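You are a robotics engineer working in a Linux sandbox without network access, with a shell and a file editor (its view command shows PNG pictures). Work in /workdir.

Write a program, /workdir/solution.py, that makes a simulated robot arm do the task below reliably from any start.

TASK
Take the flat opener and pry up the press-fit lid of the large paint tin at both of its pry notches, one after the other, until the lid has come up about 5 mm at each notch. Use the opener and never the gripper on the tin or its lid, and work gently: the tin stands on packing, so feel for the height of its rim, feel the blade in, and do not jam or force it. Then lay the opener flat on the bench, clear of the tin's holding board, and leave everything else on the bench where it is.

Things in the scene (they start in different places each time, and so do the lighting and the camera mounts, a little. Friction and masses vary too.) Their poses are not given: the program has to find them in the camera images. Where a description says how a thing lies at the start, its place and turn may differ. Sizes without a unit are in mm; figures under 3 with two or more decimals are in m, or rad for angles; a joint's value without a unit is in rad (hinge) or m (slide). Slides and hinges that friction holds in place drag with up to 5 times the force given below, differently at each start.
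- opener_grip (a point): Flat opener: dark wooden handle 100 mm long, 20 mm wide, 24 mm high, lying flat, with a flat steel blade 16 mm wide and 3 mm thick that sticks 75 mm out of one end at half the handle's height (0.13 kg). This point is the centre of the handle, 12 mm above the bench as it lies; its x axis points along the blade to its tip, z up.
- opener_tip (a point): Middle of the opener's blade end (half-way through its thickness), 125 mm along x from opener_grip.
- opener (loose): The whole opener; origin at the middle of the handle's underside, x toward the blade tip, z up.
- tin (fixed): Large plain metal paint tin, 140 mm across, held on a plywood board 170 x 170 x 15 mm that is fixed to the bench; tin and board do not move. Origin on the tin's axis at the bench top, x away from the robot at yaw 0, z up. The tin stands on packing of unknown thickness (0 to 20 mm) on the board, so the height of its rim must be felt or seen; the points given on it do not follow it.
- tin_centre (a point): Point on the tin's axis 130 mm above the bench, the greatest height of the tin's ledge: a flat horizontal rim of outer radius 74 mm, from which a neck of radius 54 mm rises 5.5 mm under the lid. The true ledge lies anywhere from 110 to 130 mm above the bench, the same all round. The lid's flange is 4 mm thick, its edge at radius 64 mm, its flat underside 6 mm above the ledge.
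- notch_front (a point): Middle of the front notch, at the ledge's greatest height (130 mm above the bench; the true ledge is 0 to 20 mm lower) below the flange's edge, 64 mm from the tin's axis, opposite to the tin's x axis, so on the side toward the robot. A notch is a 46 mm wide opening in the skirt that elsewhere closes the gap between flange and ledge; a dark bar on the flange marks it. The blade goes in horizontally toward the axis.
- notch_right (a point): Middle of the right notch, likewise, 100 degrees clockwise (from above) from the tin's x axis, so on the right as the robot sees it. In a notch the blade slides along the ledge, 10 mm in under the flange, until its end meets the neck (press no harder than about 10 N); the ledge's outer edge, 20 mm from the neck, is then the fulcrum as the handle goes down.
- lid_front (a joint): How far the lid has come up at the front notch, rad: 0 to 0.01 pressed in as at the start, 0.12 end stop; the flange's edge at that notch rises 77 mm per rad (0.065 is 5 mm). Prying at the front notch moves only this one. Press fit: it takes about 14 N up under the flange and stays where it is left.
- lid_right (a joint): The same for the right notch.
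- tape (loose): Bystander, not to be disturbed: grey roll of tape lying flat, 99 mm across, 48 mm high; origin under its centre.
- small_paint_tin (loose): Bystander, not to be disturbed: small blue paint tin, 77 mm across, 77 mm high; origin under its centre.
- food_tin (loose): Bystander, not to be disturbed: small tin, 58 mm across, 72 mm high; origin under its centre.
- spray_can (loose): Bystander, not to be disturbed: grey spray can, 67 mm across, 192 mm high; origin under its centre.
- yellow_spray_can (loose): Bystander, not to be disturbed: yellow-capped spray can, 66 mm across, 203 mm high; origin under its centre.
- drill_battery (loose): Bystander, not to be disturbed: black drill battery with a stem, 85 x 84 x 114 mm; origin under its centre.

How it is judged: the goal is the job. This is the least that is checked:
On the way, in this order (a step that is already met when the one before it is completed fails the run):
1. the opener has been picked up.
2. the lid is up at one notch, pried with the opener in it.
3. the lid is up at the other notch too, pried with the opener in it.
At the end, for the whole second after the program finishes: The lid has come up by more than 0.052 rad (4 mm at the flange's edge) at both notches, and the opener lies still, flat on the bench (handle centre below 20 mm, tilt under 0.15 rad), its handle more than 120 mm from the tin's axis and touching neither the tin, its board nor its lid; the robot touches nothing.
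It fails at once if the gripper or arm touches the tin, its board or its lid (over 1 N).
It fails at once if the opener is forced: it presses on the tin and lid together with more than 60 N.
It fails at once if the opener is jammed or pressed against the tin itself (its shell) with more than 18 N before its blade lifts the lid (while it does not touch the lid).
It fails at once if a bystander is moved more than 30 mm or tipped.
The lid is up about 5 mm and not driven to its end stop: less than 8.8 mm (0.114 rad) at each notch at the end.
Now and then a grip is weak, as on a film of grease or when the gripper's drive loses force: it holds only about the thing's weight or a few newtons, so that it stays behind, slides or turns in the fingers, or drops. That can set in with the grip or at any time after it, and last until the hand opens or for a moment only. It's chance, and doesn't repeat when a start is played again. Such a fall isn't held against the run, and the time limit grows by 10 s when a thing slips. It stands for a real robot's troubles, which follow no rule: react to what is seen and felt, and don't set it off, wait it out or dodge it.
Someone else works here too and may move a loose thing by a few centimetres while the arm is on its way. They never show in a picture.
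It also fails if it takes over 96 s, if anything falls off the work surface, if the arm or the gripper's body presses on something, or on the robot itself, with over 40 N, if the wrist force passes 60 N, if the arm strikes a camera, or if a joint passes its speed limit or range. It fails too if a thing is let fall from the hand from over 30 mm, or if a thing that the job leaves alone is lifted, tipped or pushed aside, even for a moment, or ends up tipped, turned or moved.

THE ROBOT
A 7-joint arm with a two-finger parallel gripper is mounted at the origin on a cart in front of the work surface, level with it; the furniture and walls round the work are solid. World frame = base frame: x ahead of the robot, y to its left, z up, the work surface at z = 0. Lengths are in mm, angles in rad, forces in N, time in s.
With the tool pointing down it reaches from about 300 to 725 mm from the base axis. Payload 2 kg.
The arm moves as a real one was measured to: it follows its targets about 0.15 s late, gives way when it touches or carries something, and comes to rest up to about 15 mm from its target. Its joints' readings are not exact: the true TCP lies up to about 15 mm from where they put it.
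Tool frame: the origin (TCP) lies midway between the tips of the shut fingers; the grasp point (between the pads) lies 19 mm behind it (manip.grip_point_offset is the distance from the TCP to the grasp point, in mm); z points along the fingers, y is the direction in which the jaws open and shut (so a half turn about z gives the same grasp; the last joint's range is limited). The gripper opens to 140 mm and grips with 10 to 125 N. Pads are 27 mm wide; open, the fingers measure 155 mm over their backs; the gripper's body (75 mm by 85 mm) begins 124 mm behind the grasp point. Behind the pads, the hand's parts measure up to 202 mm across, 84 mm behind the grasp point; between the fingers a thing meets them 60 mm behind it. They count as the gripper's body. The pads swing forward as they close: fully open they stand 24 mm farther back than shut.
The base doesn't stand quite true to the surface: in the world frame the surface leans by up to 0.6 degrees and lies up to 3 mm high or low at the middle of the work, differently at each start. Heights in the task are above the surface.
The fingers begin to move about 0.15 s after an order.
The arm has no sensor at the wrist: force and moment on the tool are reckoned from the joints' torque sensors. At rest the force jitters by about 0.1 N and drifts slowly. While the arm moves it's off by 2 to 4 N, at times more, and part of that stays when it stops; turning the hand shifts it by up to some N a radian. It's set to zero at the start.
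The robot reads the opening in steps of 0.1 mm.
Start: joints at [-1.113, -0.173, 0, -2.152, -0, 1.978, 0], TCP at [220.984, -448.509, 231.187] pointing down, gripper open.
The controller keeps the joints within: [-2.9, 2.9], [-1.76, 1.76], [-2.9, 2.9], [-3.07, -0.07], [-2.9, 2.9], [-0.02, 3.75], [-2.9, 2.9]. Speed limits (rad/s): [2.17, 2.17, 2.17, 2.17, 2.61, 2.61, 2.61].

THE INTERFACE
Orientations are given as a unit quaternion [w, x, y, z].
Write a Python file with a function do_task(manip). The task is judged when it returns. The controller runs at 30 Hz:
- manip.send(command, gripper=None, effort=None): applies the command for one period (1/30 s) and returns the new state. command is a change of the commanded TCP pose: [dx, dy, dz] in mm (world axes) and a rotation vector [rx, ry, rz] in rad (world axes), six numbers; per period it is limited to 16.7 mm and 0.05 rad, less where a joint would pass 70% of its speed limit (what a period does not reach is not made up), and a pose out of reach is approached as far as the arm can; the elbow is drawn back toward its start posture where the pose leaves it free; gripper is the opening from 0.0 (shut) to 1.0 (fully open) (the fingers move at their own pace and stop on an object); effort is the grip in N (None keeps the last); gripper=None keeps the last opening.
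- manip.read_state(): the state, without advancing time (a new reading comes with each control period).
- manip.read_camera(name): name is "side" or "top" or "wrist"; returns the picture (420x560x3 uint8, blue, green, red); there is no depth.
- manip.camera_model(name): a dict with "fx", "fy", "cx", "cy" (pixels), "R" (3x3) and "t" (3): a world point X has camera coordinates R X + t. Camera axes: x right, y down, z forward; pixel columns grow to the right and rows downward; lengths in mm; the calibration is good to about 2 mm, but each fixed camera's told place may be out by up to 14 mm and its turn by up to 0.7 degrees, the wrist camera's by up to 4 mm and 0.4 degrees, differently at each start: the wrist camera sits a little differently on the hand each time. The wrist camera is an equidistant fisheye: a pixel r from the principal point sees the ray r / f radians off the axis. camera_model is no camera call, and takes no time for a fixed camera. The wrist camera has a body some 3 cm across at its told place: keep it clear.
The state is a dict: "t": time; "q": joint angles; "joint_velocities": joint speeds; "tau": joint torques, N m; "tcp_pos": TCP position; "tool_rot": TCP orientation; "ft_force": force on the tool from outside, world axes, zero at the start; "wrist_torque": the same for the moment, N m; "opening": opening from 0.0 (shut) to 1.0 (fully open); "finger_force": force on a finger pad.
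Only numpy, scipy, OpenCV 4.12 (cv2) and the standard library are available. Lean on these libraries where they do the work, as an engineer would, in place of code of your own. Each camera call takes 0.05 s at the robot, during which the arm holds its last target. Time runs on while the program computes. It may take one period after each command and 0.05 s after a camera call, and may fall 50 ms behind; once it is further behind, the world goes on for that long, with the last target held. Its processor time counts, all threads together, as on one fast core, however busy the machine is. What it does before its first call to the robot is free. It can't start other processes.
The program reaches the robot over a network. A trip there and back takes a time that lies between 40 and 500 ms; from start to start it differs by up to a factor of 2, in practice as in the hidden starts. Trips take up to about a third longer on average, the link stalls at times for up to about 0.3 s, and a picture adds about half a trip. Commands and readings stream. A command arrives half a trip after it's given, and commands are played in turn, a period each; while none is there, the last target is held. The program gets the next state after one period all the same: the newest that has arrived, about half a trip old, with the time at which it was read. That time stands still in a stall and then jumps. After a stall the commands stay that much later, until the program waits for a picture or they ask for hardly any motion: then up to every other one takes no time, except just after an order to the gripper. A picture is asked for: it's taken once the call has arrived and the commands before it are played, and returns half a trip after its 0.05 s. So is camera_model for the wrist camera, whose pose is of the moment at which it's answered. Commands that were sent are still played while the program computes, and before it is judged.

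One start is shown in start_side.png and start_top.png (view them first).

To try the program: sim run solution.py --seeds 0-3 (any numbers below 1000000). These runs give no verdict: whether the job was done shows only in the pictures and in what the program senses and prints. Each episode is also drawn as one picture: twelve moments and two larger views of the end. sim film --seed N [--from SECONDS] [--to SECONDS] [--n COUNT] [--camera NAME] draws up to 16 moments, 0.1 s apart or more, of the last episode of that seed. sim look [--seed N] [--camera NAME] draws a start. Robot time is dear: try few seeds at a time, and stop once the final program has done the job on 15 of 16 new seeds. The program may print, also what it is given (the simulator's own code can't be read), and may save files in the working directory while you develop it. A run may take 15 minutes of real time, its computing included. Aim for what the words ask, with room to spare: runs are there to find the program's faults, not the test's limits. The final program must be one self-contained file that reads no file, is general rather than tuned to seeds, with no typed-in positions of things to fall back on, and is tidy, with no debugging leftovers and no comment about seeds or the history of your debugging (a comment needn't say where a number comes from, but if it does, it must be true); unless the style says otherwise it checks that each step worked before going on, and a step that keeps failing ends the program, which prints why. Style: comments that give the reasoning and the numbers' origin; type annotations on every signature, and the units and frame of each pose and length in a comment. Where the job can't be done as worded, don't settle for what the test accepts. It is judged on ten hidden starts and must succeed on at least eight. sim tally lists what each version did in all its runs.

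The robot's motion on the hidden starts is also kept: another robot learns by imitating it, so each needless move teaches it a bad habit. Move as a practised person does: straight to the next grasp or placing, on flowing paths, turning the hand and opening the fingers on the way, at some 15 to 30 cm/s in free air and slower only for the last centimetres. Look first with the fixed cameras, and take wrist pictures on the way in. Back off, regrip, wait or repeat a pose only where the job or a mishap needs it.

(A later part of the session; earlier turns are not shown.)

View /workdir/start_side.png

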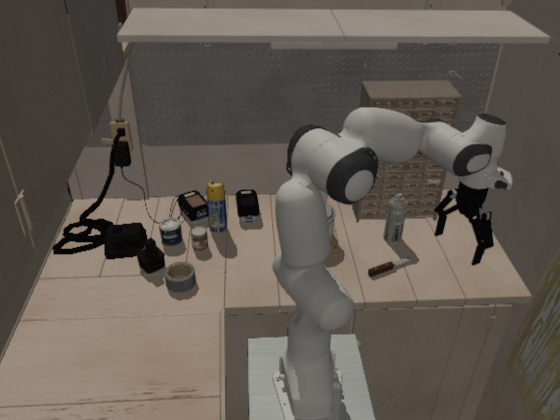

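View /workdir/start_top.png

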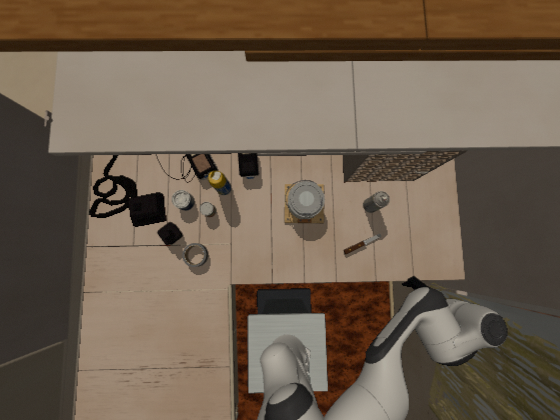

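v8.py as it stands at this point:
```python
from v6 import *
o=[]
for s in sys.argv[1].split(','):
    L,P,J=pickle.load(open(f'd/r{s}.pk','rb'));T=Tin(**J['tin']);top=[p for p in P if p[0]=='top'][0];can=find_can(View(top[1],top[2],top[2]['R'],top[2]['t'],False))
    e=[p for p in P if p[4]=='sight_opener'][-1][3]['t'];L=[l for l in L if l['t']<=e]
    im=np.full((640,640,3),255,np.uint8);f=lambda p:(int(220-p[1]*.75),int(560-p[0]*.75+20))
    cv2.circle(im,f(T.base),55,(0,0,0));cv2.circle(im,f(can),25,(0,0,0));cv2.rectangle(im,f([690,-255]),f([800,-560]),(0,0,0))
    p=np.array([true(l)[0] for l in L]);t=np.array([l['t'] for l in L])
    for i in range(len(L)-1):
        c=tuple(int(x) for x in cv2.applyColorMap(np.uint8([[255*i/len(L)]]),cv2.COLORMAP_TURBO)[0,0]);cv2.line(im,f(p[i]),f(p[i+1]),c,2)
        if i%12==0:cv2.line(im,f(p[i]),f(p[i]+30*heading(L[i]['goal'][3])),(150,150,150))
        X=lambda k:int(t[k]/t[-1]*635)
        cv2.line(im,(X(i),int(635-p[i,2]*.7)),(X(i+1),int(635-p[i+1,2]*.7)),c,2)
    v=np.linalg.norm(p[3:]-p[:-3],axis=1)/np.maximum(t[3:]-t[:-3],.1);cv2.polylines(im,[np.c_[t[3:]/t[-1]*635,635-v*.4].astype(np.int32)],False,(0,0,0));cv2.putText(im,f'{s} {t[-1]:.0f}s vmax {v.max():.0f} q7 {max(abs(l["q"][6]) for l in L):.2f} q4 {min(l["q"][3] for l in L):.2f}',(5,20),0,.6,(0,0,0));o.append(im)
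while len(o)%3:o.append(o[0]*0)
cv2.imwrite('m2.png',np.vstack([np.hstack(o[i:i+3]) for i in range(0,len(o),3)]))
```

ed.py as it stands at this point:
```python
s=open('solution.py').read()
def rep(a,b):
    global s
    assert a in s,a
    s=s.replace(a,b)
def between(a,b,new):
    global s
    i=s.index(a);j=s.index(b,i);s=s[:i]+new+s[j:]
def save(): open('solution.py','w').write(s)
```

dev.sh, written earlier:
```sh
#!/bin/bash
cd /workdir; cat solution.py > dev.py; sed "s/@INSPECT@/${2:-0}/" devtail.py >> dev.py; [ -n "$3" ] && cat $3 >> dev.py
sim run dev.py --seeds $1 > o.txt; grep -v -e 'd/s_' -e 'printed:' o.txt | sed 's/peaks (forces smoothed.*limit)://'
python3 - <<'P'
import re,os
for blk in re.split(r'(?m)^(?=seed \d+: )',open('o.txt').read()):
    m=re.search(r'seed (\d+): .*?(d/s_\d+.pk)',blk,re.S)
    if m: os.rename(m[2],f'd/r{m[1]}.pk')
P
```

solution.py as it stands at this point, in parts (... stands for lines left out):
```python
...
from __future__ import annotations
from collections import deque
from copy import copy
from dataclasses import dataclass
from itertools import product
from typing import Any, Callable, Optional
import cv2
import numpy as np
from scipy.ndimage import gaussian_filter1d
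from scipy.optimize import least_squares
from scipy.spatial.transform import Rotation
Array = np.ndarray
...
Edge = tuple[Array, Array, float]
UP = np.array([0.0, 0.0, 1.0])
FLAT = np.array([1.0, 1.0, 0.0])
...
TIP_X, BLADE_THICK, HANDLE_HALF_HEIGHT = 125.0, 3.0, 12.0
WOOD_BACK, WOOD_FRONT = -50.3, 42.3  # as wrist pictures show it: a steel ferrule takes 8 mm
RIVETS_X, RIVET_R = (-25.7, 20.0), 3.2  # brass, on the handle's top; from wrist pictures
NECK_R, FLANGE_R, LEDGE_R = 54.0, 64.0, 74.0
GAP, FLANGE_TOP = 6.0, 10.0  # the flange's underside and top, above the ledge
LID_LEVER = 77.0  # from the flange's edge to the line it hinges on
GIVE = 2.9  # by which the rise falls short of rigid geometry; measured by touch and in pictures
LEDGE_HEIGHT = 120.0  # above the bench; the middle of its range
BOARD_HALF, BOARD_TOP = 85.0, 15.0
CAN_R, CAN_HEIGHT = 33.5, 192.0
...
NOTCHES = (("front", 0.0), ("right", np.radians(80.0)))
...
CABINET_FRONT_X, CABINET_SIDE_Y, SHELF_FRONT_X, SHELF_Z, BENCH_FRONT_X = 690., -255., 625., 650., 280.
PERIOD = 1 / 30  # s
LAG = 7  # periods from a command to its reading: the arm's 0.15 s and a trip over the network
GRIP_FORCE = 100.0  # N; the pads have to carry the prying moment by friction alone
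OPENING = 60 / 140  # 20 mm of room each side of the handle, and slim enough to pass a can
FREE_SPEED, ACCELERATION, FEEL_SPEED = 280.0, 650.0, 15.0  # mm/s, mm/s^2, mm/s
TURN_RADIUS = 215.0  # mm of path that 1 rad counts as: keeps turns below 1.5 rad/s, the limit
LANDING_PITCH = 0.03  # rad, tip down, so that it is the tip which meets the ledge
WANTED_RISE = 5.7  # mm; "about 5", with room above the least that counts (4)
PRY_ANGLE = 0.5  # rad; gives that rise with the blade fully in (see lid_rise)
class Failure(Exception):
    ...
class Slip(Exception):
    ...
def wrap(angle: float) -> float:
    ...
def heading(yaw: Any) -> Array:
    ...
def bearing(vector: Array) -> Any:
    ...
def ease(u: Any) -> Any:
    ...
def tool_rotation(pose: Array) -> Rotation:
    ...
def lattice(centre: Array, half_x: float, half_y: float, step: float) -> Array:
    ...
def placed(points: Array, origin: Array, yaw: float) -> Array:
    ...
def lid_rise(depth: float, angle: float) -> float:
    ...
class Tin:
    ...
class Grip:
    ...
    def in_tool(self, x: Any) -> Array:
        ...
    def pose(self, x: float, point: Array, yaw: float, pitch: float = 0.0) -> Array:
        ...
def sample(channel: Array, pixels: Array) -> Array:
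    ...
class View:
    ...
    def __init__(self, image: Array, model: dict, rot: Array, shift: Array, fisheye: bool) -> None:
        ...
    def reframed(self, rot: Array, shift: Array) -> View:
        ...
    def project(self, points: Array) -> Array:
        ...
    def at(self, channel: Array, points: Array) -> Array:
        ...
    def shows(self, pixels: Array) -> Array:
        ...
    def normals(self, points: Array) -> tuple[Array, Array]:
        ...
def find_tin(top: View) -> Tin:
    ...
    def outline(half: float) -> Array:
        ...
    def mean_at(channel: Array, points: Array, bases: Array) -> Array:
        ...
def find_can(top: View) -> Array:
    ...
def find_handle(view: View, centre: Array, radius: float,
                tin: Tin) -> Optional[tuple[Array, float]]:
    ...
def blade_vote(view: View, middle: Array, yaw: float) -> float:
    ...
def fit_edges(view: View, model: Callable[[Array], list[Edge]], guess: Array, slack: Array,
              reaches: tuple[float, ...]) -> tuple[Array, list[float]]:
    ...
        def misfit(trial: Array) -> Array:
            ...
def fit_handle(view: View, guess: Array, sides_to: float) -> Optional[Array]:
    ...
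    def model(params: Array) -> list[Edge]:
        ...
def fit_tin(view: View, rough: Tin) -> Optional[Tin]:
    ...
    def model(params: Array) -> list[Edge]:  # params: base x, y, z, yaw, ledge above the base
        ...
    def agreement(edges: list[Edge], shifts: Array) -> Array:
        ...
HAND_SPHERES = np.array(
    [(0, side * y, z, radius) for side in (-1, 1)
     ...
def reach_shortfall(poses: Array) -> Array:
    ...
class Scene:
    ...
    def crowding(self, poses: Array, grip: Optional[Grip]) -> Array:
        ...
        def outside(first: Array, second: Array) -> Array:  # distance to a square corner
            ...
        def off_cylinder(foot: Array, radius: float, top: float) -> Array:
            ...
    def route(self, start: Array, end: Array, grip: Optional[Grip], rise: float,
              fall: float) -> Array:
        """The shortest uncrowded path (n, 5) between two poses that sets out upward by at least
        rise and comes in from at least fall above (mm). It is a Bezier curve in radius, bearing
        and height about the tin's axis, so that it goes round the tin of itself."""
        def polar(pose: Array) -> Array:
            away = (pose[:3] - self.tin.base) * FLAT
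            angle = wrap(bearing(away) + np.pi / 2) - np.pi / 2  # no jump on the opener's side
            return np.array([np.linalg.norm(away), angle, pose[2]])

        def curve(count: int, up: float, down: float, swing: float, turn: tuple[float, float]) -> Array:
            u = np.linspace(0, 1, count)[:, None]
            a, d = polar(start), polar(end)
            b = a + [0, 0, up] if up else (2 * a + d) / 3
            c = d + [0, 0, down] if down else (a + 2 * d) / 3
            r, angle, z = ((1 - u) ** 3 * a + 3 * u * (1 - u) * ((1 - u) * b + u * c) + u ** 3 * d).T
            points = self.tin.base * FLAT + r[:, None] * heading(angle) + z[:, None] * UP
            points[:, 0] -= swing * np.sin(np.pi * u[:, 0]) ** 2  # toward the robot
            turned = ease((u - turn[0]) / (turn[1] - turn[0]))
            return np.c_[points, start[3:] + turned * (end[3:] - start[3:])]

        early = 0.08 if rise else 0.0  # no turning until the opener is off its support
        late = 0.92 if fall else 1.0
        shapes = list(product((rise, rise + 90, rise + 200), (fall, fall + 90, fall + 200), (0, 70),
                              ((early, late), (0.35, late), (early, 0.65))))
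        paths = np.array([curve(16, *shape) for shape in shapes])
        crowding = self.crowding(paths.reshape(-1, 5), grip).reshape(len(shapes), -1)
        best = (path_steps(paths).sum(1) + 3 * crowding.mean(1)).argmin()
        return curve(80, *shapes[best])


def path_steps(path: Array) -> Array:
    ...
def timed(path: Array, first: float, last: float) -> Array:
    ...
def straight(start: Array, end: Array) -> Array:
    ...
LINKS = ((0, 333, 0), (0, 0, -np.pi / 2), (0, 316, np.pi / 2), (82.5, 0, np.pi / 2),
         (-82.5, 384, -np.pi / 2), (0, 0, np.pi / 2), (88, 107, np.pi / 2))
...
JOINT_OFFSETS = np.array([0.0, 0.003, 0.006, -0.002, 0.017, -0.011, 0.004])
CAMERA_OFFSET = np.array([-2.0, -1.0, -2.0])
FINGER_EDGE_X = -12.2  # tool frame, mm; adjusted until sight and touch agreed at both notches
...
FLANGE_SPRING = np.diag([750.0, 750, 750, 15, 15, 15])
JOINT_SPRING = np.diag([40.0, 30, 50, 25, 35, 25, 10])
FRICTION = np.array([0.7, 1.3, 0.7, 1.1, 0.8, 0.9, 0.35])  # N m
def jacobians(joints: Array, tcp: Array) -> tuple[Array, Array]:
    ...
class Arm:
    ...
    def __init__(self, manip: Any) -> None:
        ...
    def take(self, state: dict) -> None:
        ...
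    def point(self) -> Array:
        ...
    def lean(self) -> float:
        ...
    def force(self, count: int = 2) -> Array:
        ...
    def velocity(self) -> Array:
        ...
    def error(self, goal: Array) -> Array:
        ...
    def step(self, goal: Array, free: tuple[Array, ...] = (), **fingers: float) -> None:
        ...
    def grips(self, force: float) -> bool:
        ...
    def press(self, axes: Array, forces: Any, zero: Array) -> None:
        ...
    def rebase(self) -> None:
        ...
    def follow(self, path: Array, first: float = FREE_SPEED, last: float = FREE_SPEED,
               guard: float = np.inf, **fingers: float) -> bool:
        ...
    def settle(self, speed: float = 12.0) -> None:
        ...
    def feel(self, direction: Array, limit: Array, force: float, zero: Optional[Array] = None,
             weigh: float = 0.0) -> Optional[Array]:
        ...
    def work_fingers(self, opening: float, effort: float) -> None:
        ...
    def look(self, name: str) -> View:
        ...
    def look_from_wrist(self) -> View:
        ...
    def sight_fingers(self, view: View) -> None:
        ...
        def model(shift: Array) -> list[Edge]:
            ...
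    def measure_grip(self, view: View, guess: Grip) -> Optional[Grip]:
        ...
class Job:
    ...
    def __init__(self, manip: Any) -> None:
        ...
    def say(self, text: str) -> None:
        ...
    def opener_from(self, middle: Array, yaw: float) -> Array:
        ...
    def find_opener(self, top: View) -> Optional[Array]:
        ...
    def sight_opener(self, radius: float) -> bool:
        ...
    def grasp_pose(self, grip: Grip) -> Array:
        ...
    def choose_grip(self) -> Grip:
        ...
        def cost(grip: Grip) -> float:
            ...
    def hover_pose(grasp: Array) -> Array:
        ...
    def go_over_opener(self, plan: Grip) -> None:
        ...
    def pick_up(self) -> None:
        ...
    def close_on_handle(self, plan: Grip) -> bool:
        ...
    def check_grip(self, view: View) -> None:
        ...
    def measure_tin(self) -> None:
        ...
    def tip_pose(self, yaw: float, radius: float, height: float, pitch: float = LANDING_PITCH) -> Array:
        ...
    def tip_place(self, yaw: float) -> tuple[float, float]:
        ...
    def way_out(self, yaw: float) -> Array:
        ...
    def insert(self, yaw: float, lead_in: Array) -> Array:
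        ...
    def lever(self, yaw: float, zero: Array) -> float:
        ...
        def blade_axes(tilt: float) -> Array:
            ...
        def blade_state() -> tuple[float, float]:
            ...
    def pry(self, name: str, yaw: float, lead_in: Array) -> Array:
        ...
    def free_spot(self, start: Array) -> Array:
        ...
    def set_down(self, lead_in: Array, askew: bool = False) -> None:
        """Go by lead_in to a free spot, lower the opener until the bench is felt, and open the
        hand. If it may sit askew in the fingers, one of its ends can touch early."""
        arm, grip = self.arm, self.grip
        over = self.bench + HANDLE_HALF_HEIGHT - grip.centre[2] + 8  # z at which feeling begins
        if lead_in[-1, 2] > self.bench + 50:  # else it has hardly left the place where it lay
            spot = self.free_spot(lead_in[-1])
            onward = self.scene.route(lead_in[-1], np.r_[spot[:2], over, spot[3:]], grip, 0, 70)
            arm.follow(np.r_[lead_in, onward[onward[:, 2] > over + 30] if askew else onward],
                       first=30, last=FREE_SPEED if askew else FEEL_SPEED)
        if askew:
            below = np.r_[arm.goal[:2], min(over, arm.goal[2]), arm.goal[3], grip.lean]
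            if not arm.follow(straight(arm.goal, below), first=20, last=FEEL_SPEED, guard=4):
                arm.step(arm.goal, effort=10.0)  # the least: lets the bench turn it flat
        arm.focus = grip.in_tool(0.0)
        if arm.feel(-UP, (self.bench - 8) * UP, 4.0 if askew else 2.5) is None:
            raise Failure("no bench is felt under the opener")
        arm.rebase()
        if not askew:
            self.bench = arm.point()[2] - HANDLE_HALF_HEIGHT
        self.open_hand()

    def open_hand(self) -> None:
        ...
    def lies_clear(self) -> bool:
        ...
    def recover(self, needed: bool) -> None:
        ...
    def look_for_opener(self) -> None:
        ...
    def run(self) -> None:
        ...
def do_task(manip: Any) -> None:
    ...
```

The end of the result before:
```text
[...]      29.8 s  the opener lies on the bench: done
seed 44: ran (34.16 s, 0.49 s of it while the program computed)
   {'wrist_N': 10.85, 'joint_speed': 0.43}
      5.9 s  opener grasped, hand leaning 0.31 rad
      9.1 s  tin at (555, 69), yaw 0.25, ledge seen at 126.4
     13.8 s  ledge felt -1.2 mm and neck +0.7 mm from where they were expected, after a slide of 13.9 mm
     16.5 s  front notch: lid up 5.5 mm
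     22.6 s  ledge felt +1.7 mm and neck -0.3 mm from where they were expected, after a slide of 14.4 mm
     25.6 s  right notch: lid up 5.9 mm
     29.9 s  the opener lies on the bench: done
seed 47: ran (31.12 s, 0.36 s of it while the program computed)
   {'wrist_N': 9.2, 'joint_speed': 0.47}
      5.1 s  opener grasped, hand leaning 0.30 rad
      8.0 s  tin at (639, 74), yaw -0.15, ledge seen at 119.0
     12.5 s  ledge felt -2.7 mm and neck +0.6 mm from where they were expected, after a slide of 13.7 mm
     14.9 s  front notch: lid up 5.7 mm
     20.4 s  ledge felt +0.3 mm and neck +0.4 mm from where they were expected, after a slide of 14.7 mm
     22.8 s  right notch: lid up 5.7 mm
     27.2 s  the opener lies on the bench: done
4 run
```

```bash
cd /workdir && python3 gt.py 29,35,44,47; python3 v8.py 29,35,44,47; ls *.png; ./dev.sh 24,32,43,34,22,26 1 | grep -v -e ' grip \[' -e drawn; python3 gt.py 24,32,43,34,22,26
```

View /workdir/m2.png

```text
29  measure_tin [0.17 0.88 0.51] [0.97 0.93 0.68 1.  ] do_task [5.72 7.86 3.8 ] [0.82 1.   0.72 0.97] lidN,maxF [[149.0, 9.7], [123.0, 9.9]]
35  measure_tin [0.36 0.58 0.37] [0.85 1.   0.93 1.  ] do_task [5.52 5.78 3.16] [0.75 1.   0.93 1.  ] lidN,maxF [[102.0, 9.2], [193.0, 14.7]]
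44  measure_tin [-0.04  1.47  0.5 ] [0.9  0.95 0.65 1.  ] do_task [5.65 7.5  3.39] [0.72 1.   0.72 1.  ] lidN,maxF [[134.0, 10.3], [138.0, 10.2]]
47  measure_tin [-0.89  0.75 -0.19] [0.82 0.9  0.68 1.  ] do_task [4.66 5.39 2.77] [0.8  0.9  0.82 1.  ] lidN,maxF [[125.0, 10.4], [120.0, 8.8]]
m.png
m2.png
start_side.png
start_top.png
seed 24: ran (31.81 s, 0.23 s of it while the program computed)
   {'wrist_N': 9.37, 'joint_speed': 0.41}; upsets: ['opener was moved 35 mm at 1.3 s']
      4.5 s  the grip is weak
      5.8 s  opener grasped, hand leaning 0.30 rad
      7.7 s  tin at (546, 127), yaw 0.46, ledge seen at 128.0
     12.8 s  ledge felt -5.1 mm and neck -0.5 mm from where they were expected, after a slide of 15.3 mm
     15.2 s  front notch: lid up 5.7 mm
     20.7 s  ledge felt +1.0 mm and neck -0.1 mm from where they were expected, after a slide of 15.2 mm
     23.5 s  right notch: lid up 5.8 mm
     27.6 s  the opener lies on the bench: done
seed 32: ran (30.93 s, 0.42 s of it while the program computed)
   {'wrist_N': 8.98, 'joint_speed': 0.41}
      4.9 s  opener grasped, hand leaning 0.29 rad
      7.6 s  tin at (552, 56), yaw 0.30, ledge seen at 129.9
     12.1 s  ledge felt -0.7 mm and neck +1.3 mm from where they were expected, after a slide of 13.1 mm
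     14.6 s  front notch: lid up 5.6 mm
     19.8 s  ledge felt +1.6 mm and neck +0.4 mm from where they were expected, after a slide of 13.9 mm
     22.1 s  right notch: lid up 5.8 mm
     26.3 s  the opener lies on the bench: done
seed 43: ran (32.56 s, 0.3 s of it while the program computed)
   {'wrist_N': 12.92, 'joint_speed': 0.5}
      5.1 s  opener grasped, hand leaning 0.13 rad
      8.0 s  tin at (654, -113), yaw 0.02, ledge seen at 123.2
     12.5 s  ledge felt +1.1 mm and neck -0.5 mm from where they were expected, after a slide of 14.4 mm
     15.1 s  front notch: lid up 5.6 mm
     21.0 s  ledge felt +0.9 mm and neck -1.3 mm from where they were expected, after a slide of 15.9 mm
     23.8 s  right notch: lid up 5.7 mm
     28.3 s  the opener lies on the bench: done
seed 34: ran (31.48 s, 0.28 s of it while the program computed)
   {'wrist_N': 9.76, 'joint_speed': 0.46}
      4.7 s  opener grasped, hand leaning 0.35 rad
      7.2 s  tin at (492, 159), yaw 0.26, ledge seen at 121.1
     11.9 s  ledge felt -2.1 mm and neck +0.9 mm from where they were expected, after a slide of 12.7 mm
     14.4 s  front notch: lid up 5.7 mm
     20.3 s  ledge felt +0.2 mm and neck +0.2 mm from where they were expected, after a slide of 14.5 mm
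     23.0 s  right notch: lid up 6.0 mm
     27.2 s  the opener lies on the bench: done
seed 22: ran (33.28 s, 0.4 s of it while the program computed)
   {'wrist_N': 9.7, 'joint_speed': 0.47}
      5.5 s  the grip is weak
      6.7 s  opener grasped, hand leaning 0.21 rad
      9.6 s  tin at (649, 5), yaw -0.15, ledge seen at 109.9
     14.1 s  ledge felt -1.6 mm and neck -1.0 mm from where they were expected, after a slide of 14.2 mm
     16.4 s  front notch: lid up 5.7 mm
     22.3 s  ledge felt +0.5 mm and neck -0.4 mm from where they were expected, after a slide of 15.2 mm
     24.6 s  right notch: lid up 5.6 mm
     29.1 s  the opener lies on the bench: done
seed 26: ran (34.28 s, 0.44 s of it while the program computed)
   {'wrist_N': 9.74, 'joint_speed': 0.45}
      5.4 s  opener grasped, hand leaning 0.29 rad
      9.2 s  tin at (570, 14), yaw 0.37, ledge seen at 120.5
     13.9 s  ledge felt -0.7 mm and neck +2.2 mm from where they were expected, after a slide of 12.5 mm
     16.3 s  front notch: lid up 5.6 mm
     22.1 s  ledge felt +0.3 mm and neck -0.7 mm from where they were expected, after a slide of 16.5 mm
     24.6 s  right notch: lid up 5.7 mm
     29.5 s  the opener lies on the bench: done
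6 run
24  measure_tin [-0.39  1.55  0.15] [0.68 0.42 0.82 0.5 ] do_task [5.05 4.9  1.88] [0.8  0.4  0.85 0.57] lidN,maxF [[121.0, 9.5], [112.0, 9.2]]
32  measure_tin [-0.18  0.19 -0.34] [0.6  0.38 0.68 0.97] do_task [5.56 5.8  2.96] [0.72 0.6  0.72 1.  ] lidN,maxF [[124.0, 9.2], [116.0, 10.4]]
43  measure_tin [-0.22  0.64  0.24] [0.72 1.   0.65 1.  ] do_task [5.57 5.04 3.09] [0.75 1.   0.72 1.  ] lidN,maxF [[171.0, 9.5], [124.0, 13.2]]
34  measure_tin [ 0.46 -0.21  0.19] [0.82 0.97 0.8  1.  ] do_task [5.41 5.23 3.14] [0.75 1.   0.9  1.  ] lidN,maxF [[126.0, 9.1], [114.0, 10.9]]
22  measure_tin [0.68 0.52 0.17] [0.93 0.88 0.78 1.  ] do_task [5.96 5.49 3.14] [0.93 0.93 0.88 1.  ] lidN,maxF [[123.0, 9.5], [122.0, 10.2]]
26  measure_tin [0.07 1.26 0.63] [0.65 0.97 0.82 1.  ] do_task [5.81 6.09 3.54] [0.85 1.   0.75 1.  ] lidN,maxF [[121.0, 10.3], [132.0, 9.7]]
```

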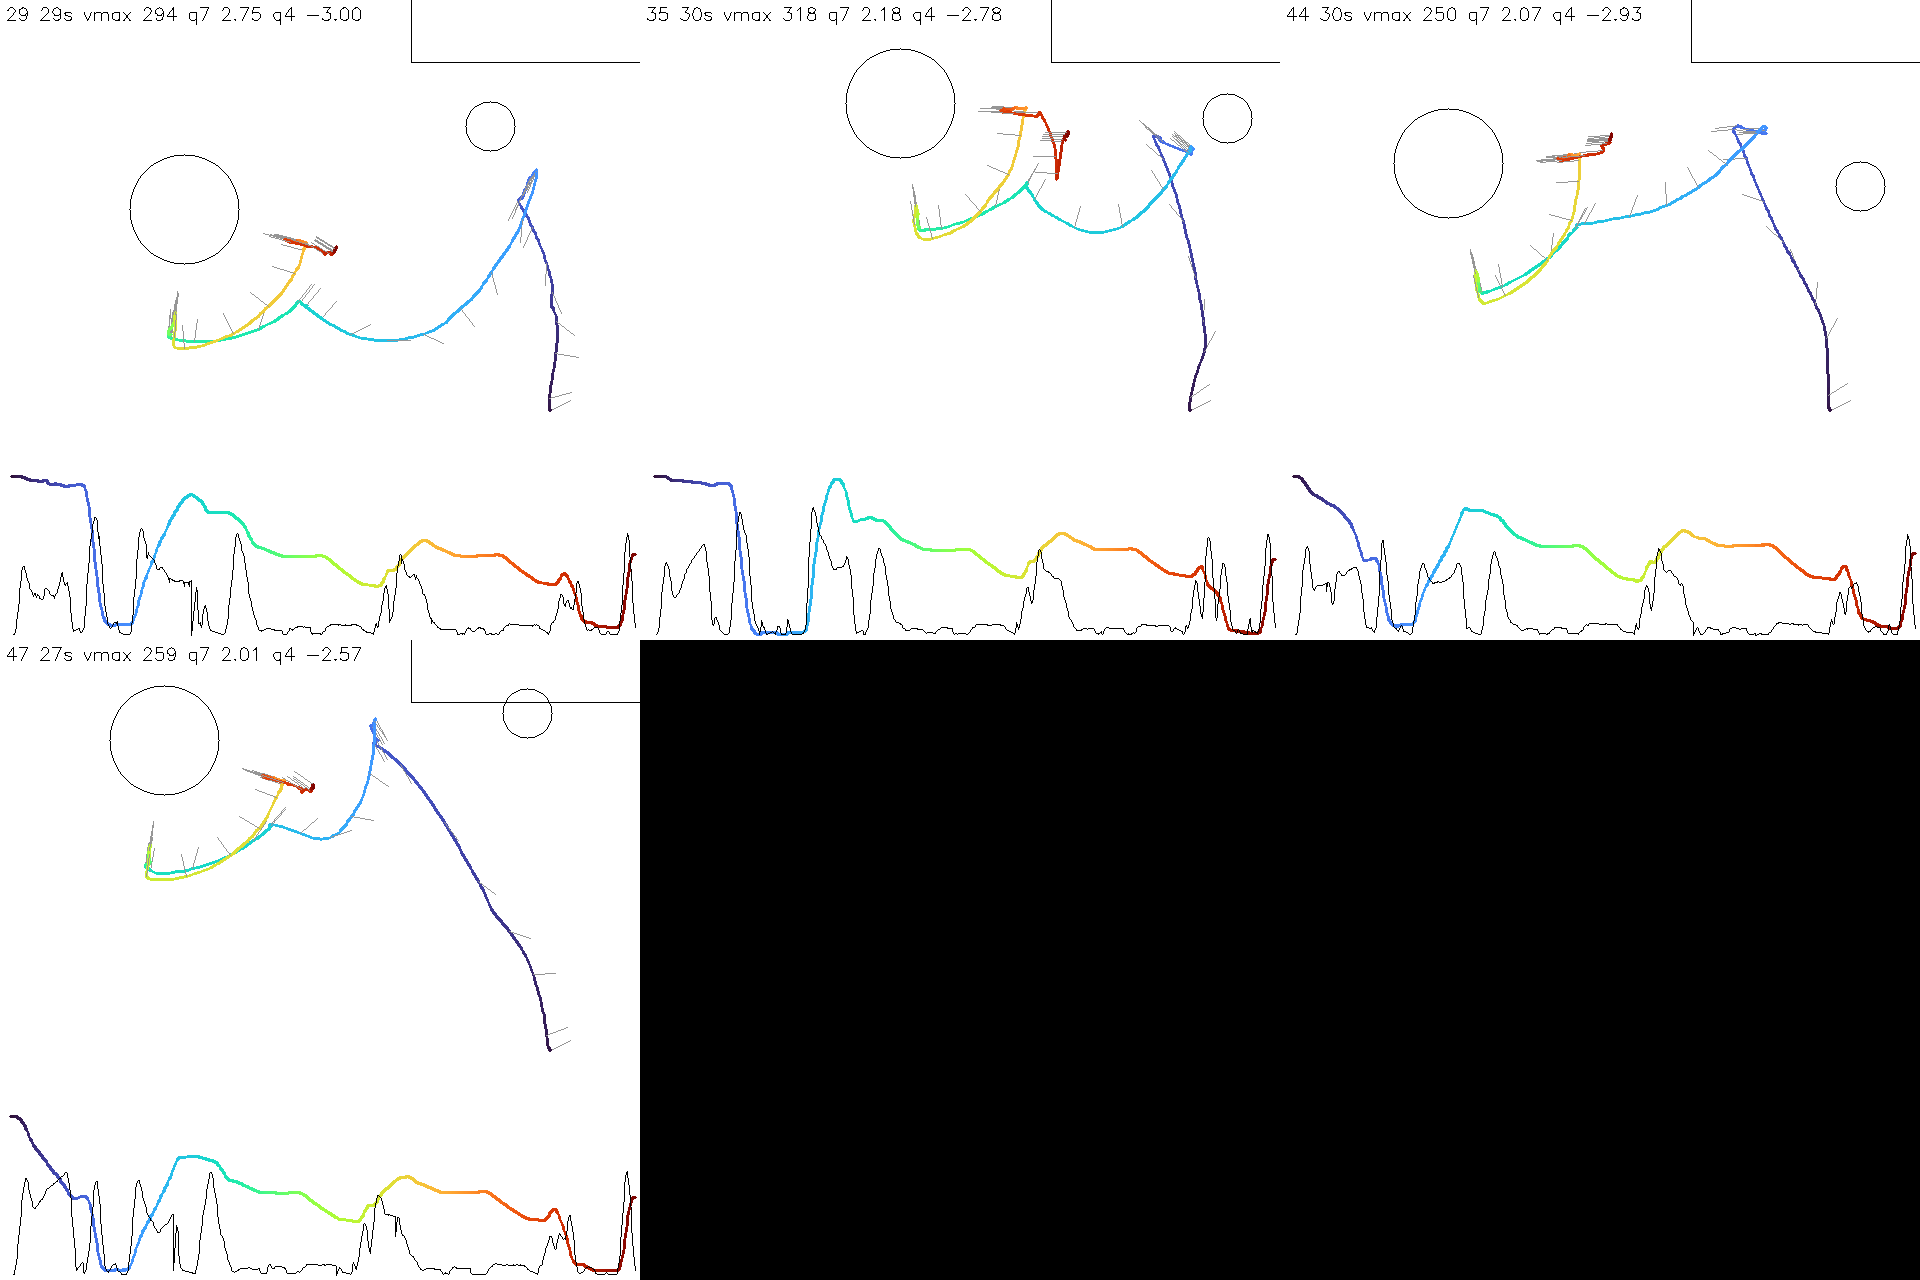

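```bash
cd /workdir && python3 - <<'P'
from ed import *
rep('''        best = (path_steps(paths).sum(1) + 3 * crowding.mean(1)).argmin()
''','''        crowding -= np.linspace(*crowding[0, [0, -1]], 16)  # no detour for what the ends have anyway
        best = (path_steps(paths).sum(1) + 3 * crowding.clip(0).mean(1)).argmin()
''')
save()
P
cat > inj.tpl <<'P'

import inspect as _in
_WHERE,_AFTER,_KIND,_NTH=@ARGS@
_os=_Rec.send;_S=dict(n=0,on=False,done=False,k=0,calls=0,last=None)
def _send(s,c,**k):
    f=_sys._getframe(1);names=[];fr=None
    while f:
        if f.f_code.co_name==_WHERE: fr=f
        f=f.f_back
    if fr is not None and fr is not _S['last']: _S['last']=fr;_S['calls']+=1;_S['n']=0
    if fr is not None and _S['calls']==_NTH and not _S['done']:
        _S['n']+=1
        if _S['n']==_AFTER: _S['on']=_S['done']=True;print('   INJECT',_KIND,s.m.read_state()['t'])
    if _S['on'] and k.get('gripper',0)>0.2: _S['on']=False
    if _S['on']:
        _S['k']+=1
        if _KIND=='drop': k=dict(gripper=0.25 if _S['k']<14 else 0.0,effort=100.)
        elif _KIND=='blip': k=dict(effort=10. if _S['k']<15 else 100.)
        else: k=dict(effort=10.)
    st=s.m.send(c,**k);f=_sys._getframe(2);n=f.f_code.co_name;a=_sys._getframe(1).f_locals['self']
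    if _KIND in('grease','blip') and _S['on']: st=dict(st,finger_force=100.)
    s.log.append(dict(st,tag=n[:6],goal=a.goal.copy(),trim=a.trim.copy(),focus=a.focus.copy()));return st
_Rec.send=_send
P
inj(){ sed "s/@ARGS@/$2/" inj.tpl > inj.py; echo "== $2"; ./dev.sh $1 1 inj.py | grep -v -e drawn; python3 gt.py $1; }
inj 110 "'measure_tin',45,'drop',1"; inj 111 "'lever',25,'grease',1"; inj 112 "'lever',35,'drive',2"; inj 113 "'insert',20,'grease',1"; inj 114 "'insert',50,'drop',2"
```

```text
== 'measure_tin',45,'drop',1
seed 110: ran (35.53 s, 0.4 s of it while the program computed)
   {'wrist_N': 10.61, 'joint_speed': 0.49}
            grip [-2.95  0.1   1.73]
      4.8 s  opener grasped, hand leaning 0.20 rad
       INJECT drop 6.2167
      6.5 s  slip: the fingers hold 19.2 mm with 20 N
      6.5 s  the opener is out of the hand
            grip [0.65 0.04 3.26]
      9.3 s  opener grasped, hand leaning 0.22 rad
     10.8 s  tin at (648, 45), yaw 0.01, ledge seen at 116.5
            grip [ 0.03  0.04 -0.05]
     15.7 s  ledge felt -3.2 mm and neck +0.3 mm from where they were expected, after a slide of 12.4 mm
            grip [-0.06  0.08  0.21]
     18.1 s  front notch: lid up 5.6 mm
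     24.0 s  ledge felt +1.1 mm and neck +0.4 mm from where they were expected, after a slide of 14.2 mm
            grip [-0.04  0.12 -0.15]
     26.6 s  right notch: lid up 5.7 mm
     31.5 s  the opener lies on the bench: done
1 run
110  measure_tin [-0.52 -0.1  -0.2 ] [0.8  0.9  0.82 1.  ] do_task [4.46 4.45 2.56] [0.72 0.97 0.85 1.  ] lidN,maxF [[114.0, 9.7], [172.0, 9.9]]
== 'lever',25,'grease',1
seed 111: ran (30.76 s, 0.23 s of it while the program computed)
   {'wrist_N': 9.8, 'joint_speed': 0.42}
            grip [3.31 0.91 0.56]
      4.9 s  opener grasped, hand leaning 0.30 rad
      7.0 s  tin at (544, -63), yaw 0.16, ledge seen at 119.4
            grip [ 0.02 -0.09  0.11]
     11.7 s  ledge felt -0.4 mm and neck -0.9 mm from where they were expected, after a slide of 15.0 mm
       INJECT grease 12.5417
            grip [-0.04 -0.04  0.71]
     14.3 s  front notch: lid up 5.8 mm
     19.9 s  ledge felt +0.6 mm and neck +1.2 mm from where they were expected, after a slide of 14.0 mm
            grip [-0.02  0.01  0.5 ]
     22.3 s  right notch: lid up 5.9 mm
     26.4 s  the opener lies on the bench: done
1 run
111  measure_tin [ 0.35 -0.54  0.35] [0.85 0.97 0.72 0.97] do_task [5.71 5.36 3.37] [0.82 1.   0.7  1.  ] lidN,maxF [[161.0, 9.0], [122.0, 9.5]]
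== 'lever',35,'drive',2
seed 112: ran (32.22 s, 0.24 s of it while the program computed)
   {'wrist_N': 9.36, 'joint_speed': 0.52}
            grip [0.12 2.37 0.02]
      5.2 s  opener grasped, hand leaning 0.21 rad
      8.4 s  tin at (576, 103), yaw -0.16, ledge seen at 115.3
            grip [-0.23 -0.1  -0.55]
     13.2 s  ledge felt -0.5 mm and neck -0.9 mm from where they were expected, after a slide of 15.3 mm
            grip [-0.4  -0.06  0.49]
     16.1 s  front notch: lid up 6.0 mm
     21.8 s  ledge felt +1.2 mm and neck -0.6 mm from where they were expected, after a slide of 15.9 mm
       INJECT drive 22.8917
            grip [-0.22  0.14  0.33]
     24.1 s  right notch: lid up 5.7 mm
     28.0 s  the opener lies on the bench: done
1 run
112  measure_tin [-0.16 -0.41  0.21] [0.82 0.9  0.75 1.  ] do_task [5.32 5.69 3.33] [0.82 0.95 0.75 1.  ] lidN,maxF [[157.0, 9.5], [124.0, 8.6]]
== 'insert',20,'grease',1
seed 113: ran (33.03 s, 0.3 s of it while the program computed)
   {'wrist_N': 9.05, 'joint_speed': 0.54}
            grip [ 3.47  0.6  -1.51]
      5.1 s  opener grasped, hand leaning 0.21 rad
      8.6 s  tin at (652, 98), yaw -0.15, ledge seen at 126.9
            grip [-0.17 -0.04  0.05]
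       INJECT grease 9.3333
     13.6 s  ledge felt -3.2 mm and neck +0.4 mm from where they were expected, after a slide of 13.1 mm
            grip [-0.28 -0.01  1.02]
     15.9 s  front notch: lid up 5.6 mm
     22.0 s  ledge felt +0.2 mm and neck -1.8 mm from where they were expected, after a slide of 17.0 mm
            grip [-0.27  0.18  1.01]
     24.5 s  right notch: lid up 5.6 mm
     28.5 s  the opener lies on the bench: done
1 run
113  measure_tin [-0.29 -0.64 -0.2 ] [0.88 0.9  0.7  1.  ] do_task [5.49 4.28 2.83] [0.75 0.95 0.82 0.97] lidN,maxF [[104.0, 9.8], [111.0, 10.0]]
== 'insert',50,'drop',2
seed 114: ran (33.43 s, 0.31 s of it while the program computed)
   {'wrist_N': 11.85, 'joint_speed': 0.49}
            grip [ 1.67 -0.12 -1.2 ]
      4.5 s  opener grasped, hand leaning 0.22 rad
      6.5 s  tin at (640, 101), yaw -0.19, ledge seen at 108.9
            grip [ 0.06 -0.17 -0.22]
     11.5 s  ledge felt -2.6 mm and neck +0.2 mm from where they were expected, after a slide of 14.0 mm
            grip [-0.07 -0.09  0.68]
     13.8 s  front notch: lid up 5.6 mm
       INJECT drop 15.4583
     15.7 s  slip: the fingers hold 23.2 mm with 0 N
     15.8 s  the opener is out of the hand
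            grip [ 1.69 -0.05 -0.25]
     18.4 s  opener grasped, hand leaning 0.23 rad
     22.6 s  ledge felt +1.6 mm and neck -0.2 mm from where they were expected, after a slide of 14.8 mm
            grip [-0.57  0.26  1.58]
     25.0 s  right notch: lid up 5.6 mm
     29.2 s  the opener lies on the bench: done
1 run
114  measure_tin [-0.07  1.06  0.28] [0.93 0.65 0.85 0.85] do_task [5.3  6.04 3.1 ] [0.93 0.82 0.82 0.95] lidN,maxF [[126.0, 9.9], [119.0, 9.4]]
```

```bash
cd /workdir && python3 - <<'P'
import pickle
log,_,_=pickle.load(open('d/r112.pk','rb'))
print([(round(l['t'],1),round(l['finger_force']),round(l['opening']*140,1)) for l in log if 22<l['t']<27.5][::8])
P
sed -i "s/else: k=dict(effort=10.)/else: k=dict(gripper=0.0,effort=10.)/" inj.tpl
inj(){ sed "s/@ARGS@/$2/" inj.tpl > inj.py; echo "== $2"; ./dev.sh $1 1 inj.py | grep -v -e drawn; python3 gt.py $1; }
inj 112 "'lever',35,'drive',2"; python3 - <<'P'
import pickle
log,_,_=pickle.load(open('/workdir/d/r112.pk','rb'))
print([(round(l['t'],1),round(l['finger_force']),round(l['opening']*140,1)) for l in log if 22<l['t']<27.5][::8])
P
```

```text
[(22.0, 99, 15.0), (22.3, 99, 15.0), (22.6, 99, 15.0), (22.8, 99, 15.0), (23.1, 66, 16.6), (23.4, 66, 16.6), (23.6, 65, 16.6), (23.9, 66, 16.6), (24.4, 66, 16.6), (24.6, 66, 16.6), (24.9, 66, 16.6), (25.1, 66, 16.6), (25.4, 66, 16.6), (25.7, 66, 16.6), (25.9, 66, 16.6), (26.2, 66, 16.6), (26.5, 66, 16.6), (26.8, 102, 14.8), (27.0, 0, 55.9), (27.3, 0, 60.0)]
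== 'lever',35,'drive',2
seed 112: ran (32.22 s, 0.23 s of it while the program computed)
   {'wrist_N': 9.6, 'joint_speed': 0.52}
            grip [0.11 2.35 0.01]
      5.2 s  opener grasped, hand leaning 0.21 rad
      8.4 s  tin at (576, 103), yaw -0.16, ledge seen at 115.3
            grip [-0.25 -0.09 -0.6 ]
     13.3 s  ledge felt -0.8 mm and neck -0.8 mm from where they were expected, after a slide of 15.1 mm
            grip [-0.41 -0.05  0.46]
     16.1 s  front notch: lid up 5.9 mm
     21.8 s  ledge felt +1.5 mm and neck -0.5 mm from where they were expected, after a slide of 15.8 mm
       INJECT drive 22.8833
            grip [-0.21  0.12  0.22]
     24.1 s  right notch: lid up 5.8 mm
     28.1 s  the opener lies on the bench: done
1 run
112  measure_tin [-0.26 -0.37  0.16] [0.82 0.9  0.75 1.  ] do_task [5.38 5.53 3.34] [0.85 0.97 0.8  1.  ] lidN,maxF [[153.0, 10.8], [125.0, 8.1]]
[(22.0, 99, 15.0), (22.3, 99, 15.0), (22.6, 99, 15.0), (22.8, 99, 15.0), (23.1, 66, 16.6), (23.4, 66, 16.6), (23.6, 65, 16.6), (23.9, 66, 16.6), (24.3, 66, 16.6), (24.6, 66, 16.6), (24.9, 66, 16.6), (25.1, 66, 16.6), (25.4, 66, 16.6), (25.7, 66, 16.6), (25.9, 66, 16.6), (26.2, 66, 16.6), (26.5, 66, 16.6), (26.7, 66, 16.6), (27.0, 0, 39.2), (27.3, 0, 60.0)]
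```

```bash
cd /workdir && python3 - <<'P'
from ed import *
rep('''                arm.step(arm.goal, effort=10.0)  # the least: lets the bench turn it flat
''','''                arm.step(arm.goal, gripper=19.4 / 140)  # a light pinch lets the bench turn it flat
''')
save()
P
sed -i "s/else: k=dict(gripper=0.0,effort=10.)/else: k=dict(gripper=19.85\/140)/; s/k=dict(effort=10. if _S\['k'\]<15 else 100.)/k=dict(gripper=19.95\/140 if _S['k']<15 else 0.)/" inj.tpl
inj(){ sed "s/@ARGS@/$2/" inj.tpl > inj.py; echo "== $2"; ./dev.sh $1 1 inj.py | grep -v -e drawn; python3 gt.py $1; }
inj 111 "'lever',25,'grease',1"; inj 112 "'lever',35,'drive',2"; inj 113 "'insert',20,'grease',1"; inj 115 "'lever',40,'blip',1"
```

```text
== 'lever',25,'grease',1
seed 111: ran (48.33 s, 0.56 s of it while the program computed)
   {'wrist_N': 9.96, 'joint_speed': 0.55}
            grip [3.18 0.78 0.22]
      5.1 s  the grip is weak
            grip [ 2.8   0.77 -1.68]
      6.3 s  opener grasped, hand leaning 0.31 rad
      6.6 s  slip: the fingers hold 17.8 mm with 42 N
            grip [ 1.15 -0.01 -6.46]
      8.8 s  opener grasped, hand leaning 0.32 rad
     11.0 s  tin at (544, -62), yaw 0.16, ledge seen at 119.3
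            grip [ 0.03 -0.04  0.13]
     15.7 s  ledge felt -1.9 mm and neck -0.5 mm from where they were expected, after a slide of 14.6 mm
       INJECT grease 16.4833
     17.7 s  slip: the opener gives way in the fingers
            grip None
     21.7 s  the handle is not where it should be
            grip [1.85 0.16 2.82]
     25.2 s  opener grasped, hand leaning 0.29 rad
     29.8 s  ledge felt +0.8 mm and neck -1.0 mm from where they were expected, after a slide of 14.2 mm
            grip [-0.1  -0.07 -0.01]
     32.1 s  front notch: lid up 5.9 mm
     37.5 s  ledge felt +1.1 mm and neck +1.6 mm from where they were expected, after a slide of 12.8 mm
            grip [-0.02  0.01 -0.71]
     39.8 s  right notch: lid up 5.9 mm
     43.9 s  the opener lies on the bench: done
1 run
111  measure_tin [ 0.3  -0.26  0.31] [0.82 0.95 0.65 0.97] do_task [7.74 5.45 3.97] [0.82 1.   0.62 1.  ] lidN,maxF [[97.0, 8.4], [98.0, 9.9], [140.0, 10.1]]
== 'lever',35,'drive',2
seed 112: ran (44.23 s, 0.27 s of it while the program computed)
   {'wrist_N': 9.46, 'joint_speed': 0.52}
            grip [0.1  2.36 0.01]
      5.2 s  opener grasped, hand leaning 0.21 rad
      8.4 s  tin at (576, 103), yaw -0.16, ledge seen at 115.3
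            grip [-0.26 -0.1  -0.71]
     13.2 s  ledge felt -0.5 mm and neck -0.9 mm from where they were expected, after a slide of 15.3 mm
            grip [-0.41 -0.07  0.43]
     16.1 s  front notch: lid up 6.0 mm
     21.8 s  ledge felt +1.3 mm and neck -0.5 mm from where they were expected, after a slide of 15.8 mm
       INJECT drive 22.9167
     23.2 s  slip: the fingers hold 19.2 mm with 18 N
            grip [0.63 0.01 0.06]
     27.4 s  the grip is weak
            grip [ 0.49 -0.   -1.01]
     28.6 s  opener grasped, hand leaning 0.22 rad
     32.8 s  ledge felt -0.8 mm and neck -0.3 mm from where they were expected, after a slide of 13.8 mm
            grip [-0.08 -0.02 -0.03]
     35.2 s  right notch: lid up 5.6 mm
     39.9 s  the opener lies on the bench: done
1 run
112  measure_tin [-0.22 -0.41  0.17] [0.82 0.9  0.78 1.  ] do_task [5.41 6.07 3.44] [0.82 0.95 0.78 1.  ] lidN,maxF [[161.0, 9.9], [65.0, 7.2], [139.0, 9.0]]
== 'insert',20,'grease',1
seed 113: ran (41.19 s, 0.21 s of it while the program computed)
   {'wrist_N': 9.59, 'joint_speed': 0.54}
            grip [ 3.05  0.64 -0.9 ]
      5.1 s  opener grasped, hand leaning 0.21 rad
      8.6 s  tin at (652, 98), yaw -0.15, ledge seen at 126.9
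            grip [-0.14 -0.06 -0.4 ]
       INJECT grease 9.225
     12.2 s  the blade passed outside the ledge
            grip [ 0.25 -0.04 -6.65]
     12.3 s  slip: the handle has moved in the fingers
            grip [ 1.79  0.19 -0.03]
     16.9 s  opener grasped, hand leaning 0.21 rad
     21.7 s  ledge felt -2.9 mm and neck +0.5 mm from where they were expected, after a slide of 14.0 mm
            grip [-0.13 -0.04  0.64]
     24.0 s  front notch: lid up 5.7 mm
     30.0 s  ledge felt -0.1 mm and neck -1.5 mm from where they were expected, after a slide of 16.6 mm
            grip [-0.13  0.13  0.79]
     32.5 s  right notch: lid up 5.7 mm
     36.9 s  the opener lies on the bench: done
1 run
113  measure_tin [ 0.18 -0.21 -0.11] [0.82 0.93 0.78 1.  ] do_task [5.48 4.42 2.93] [0.7  0.93 0.8  1.  ] lidN,maxF [[112.0, 10.6], [117.0, 11.1]]
== 'lever',40,'blip',1
seed 115: ran (72.61 s, 0.38 s of it while the program computed)
   {'wrist_N': 14.16, 'joint_speed': 0.38}
            grip [ 7.15 -0.41 -1.87]
      5.0 s  opener grasped, hand leaning 0.22 rad
      7.2 s  tin at (599, -56), yaw -0.29, ledge seen at 109.6
            grip [-0.04  0.1  -0.18]
     11.9 s  the blade passed outside the ledge
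            grip [ 1.03 -0.1  -3.78]
     12.1 s  slip: the handle has moved in the fingers
            grip [ 4.19  0.08 -4.39]
     16.7 s  opener grasped, hand leaning 0.22 rad
     21.2 s  the blade passed outside the ledge
            grip [ 1.09 -0.15 -2.66]
     25.4 s  the blade slid over the lid
            grip [ 1.16 -0.12 -2.17]
     30.6 s  ledge felt -9.9 mm and neck +0.8 mm from where they were expected, after a slide of 10.1 mm
       INJECT blip 31.8417
     32.3 s  slip: the opener gives way in the fingers
            grip [-8.06 -0.04  3.63]
     37.4 s  opener grasped, hand leaning 0.22 rad
     41.5 s  ledge felt +9.3 mm and neck -0.3 mm from where they were expected, after a slide of 15.6 mm
     43.5 s  slip: the opener gives way in the fingers
            grip [ 0.73  0.06 -0.1 ]
     48.4 s  opener grasped, hand leaning 0.23 rad
     53.5 s  ledge felt -0.5 mm and neck -0.2 mm from where they were expected, after a slide of 13.9 mm
     55.1 s  slip: the opener gives way in the fingers
            grip [-0.02 -0.07 -0.92]
     60.0 s  opener grasped, hand leaning 0.25 rad
     64.6 s  ledge felt +0.1 mm and neck +0.2 mm from where they were expected, after a slide of 14.4 mm
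     66.2 s  slip: the opener gives way in the fingers
            grip [ 0.1   0.01 -0.65]
     71.2 s  opener grasped, hand leaning 0.28 rad
    Stopped: the opener keeps slipping, or does not come to lie clear of the board
1 run
115  measure_tin [0.94 0.26 0.49] [0.9  0.95 0.78 1.  ] lidN,maxF [[65.0, 13.7], [83.0, 9.7], [54.0, 12.5], [52.0, 11.6]]
```

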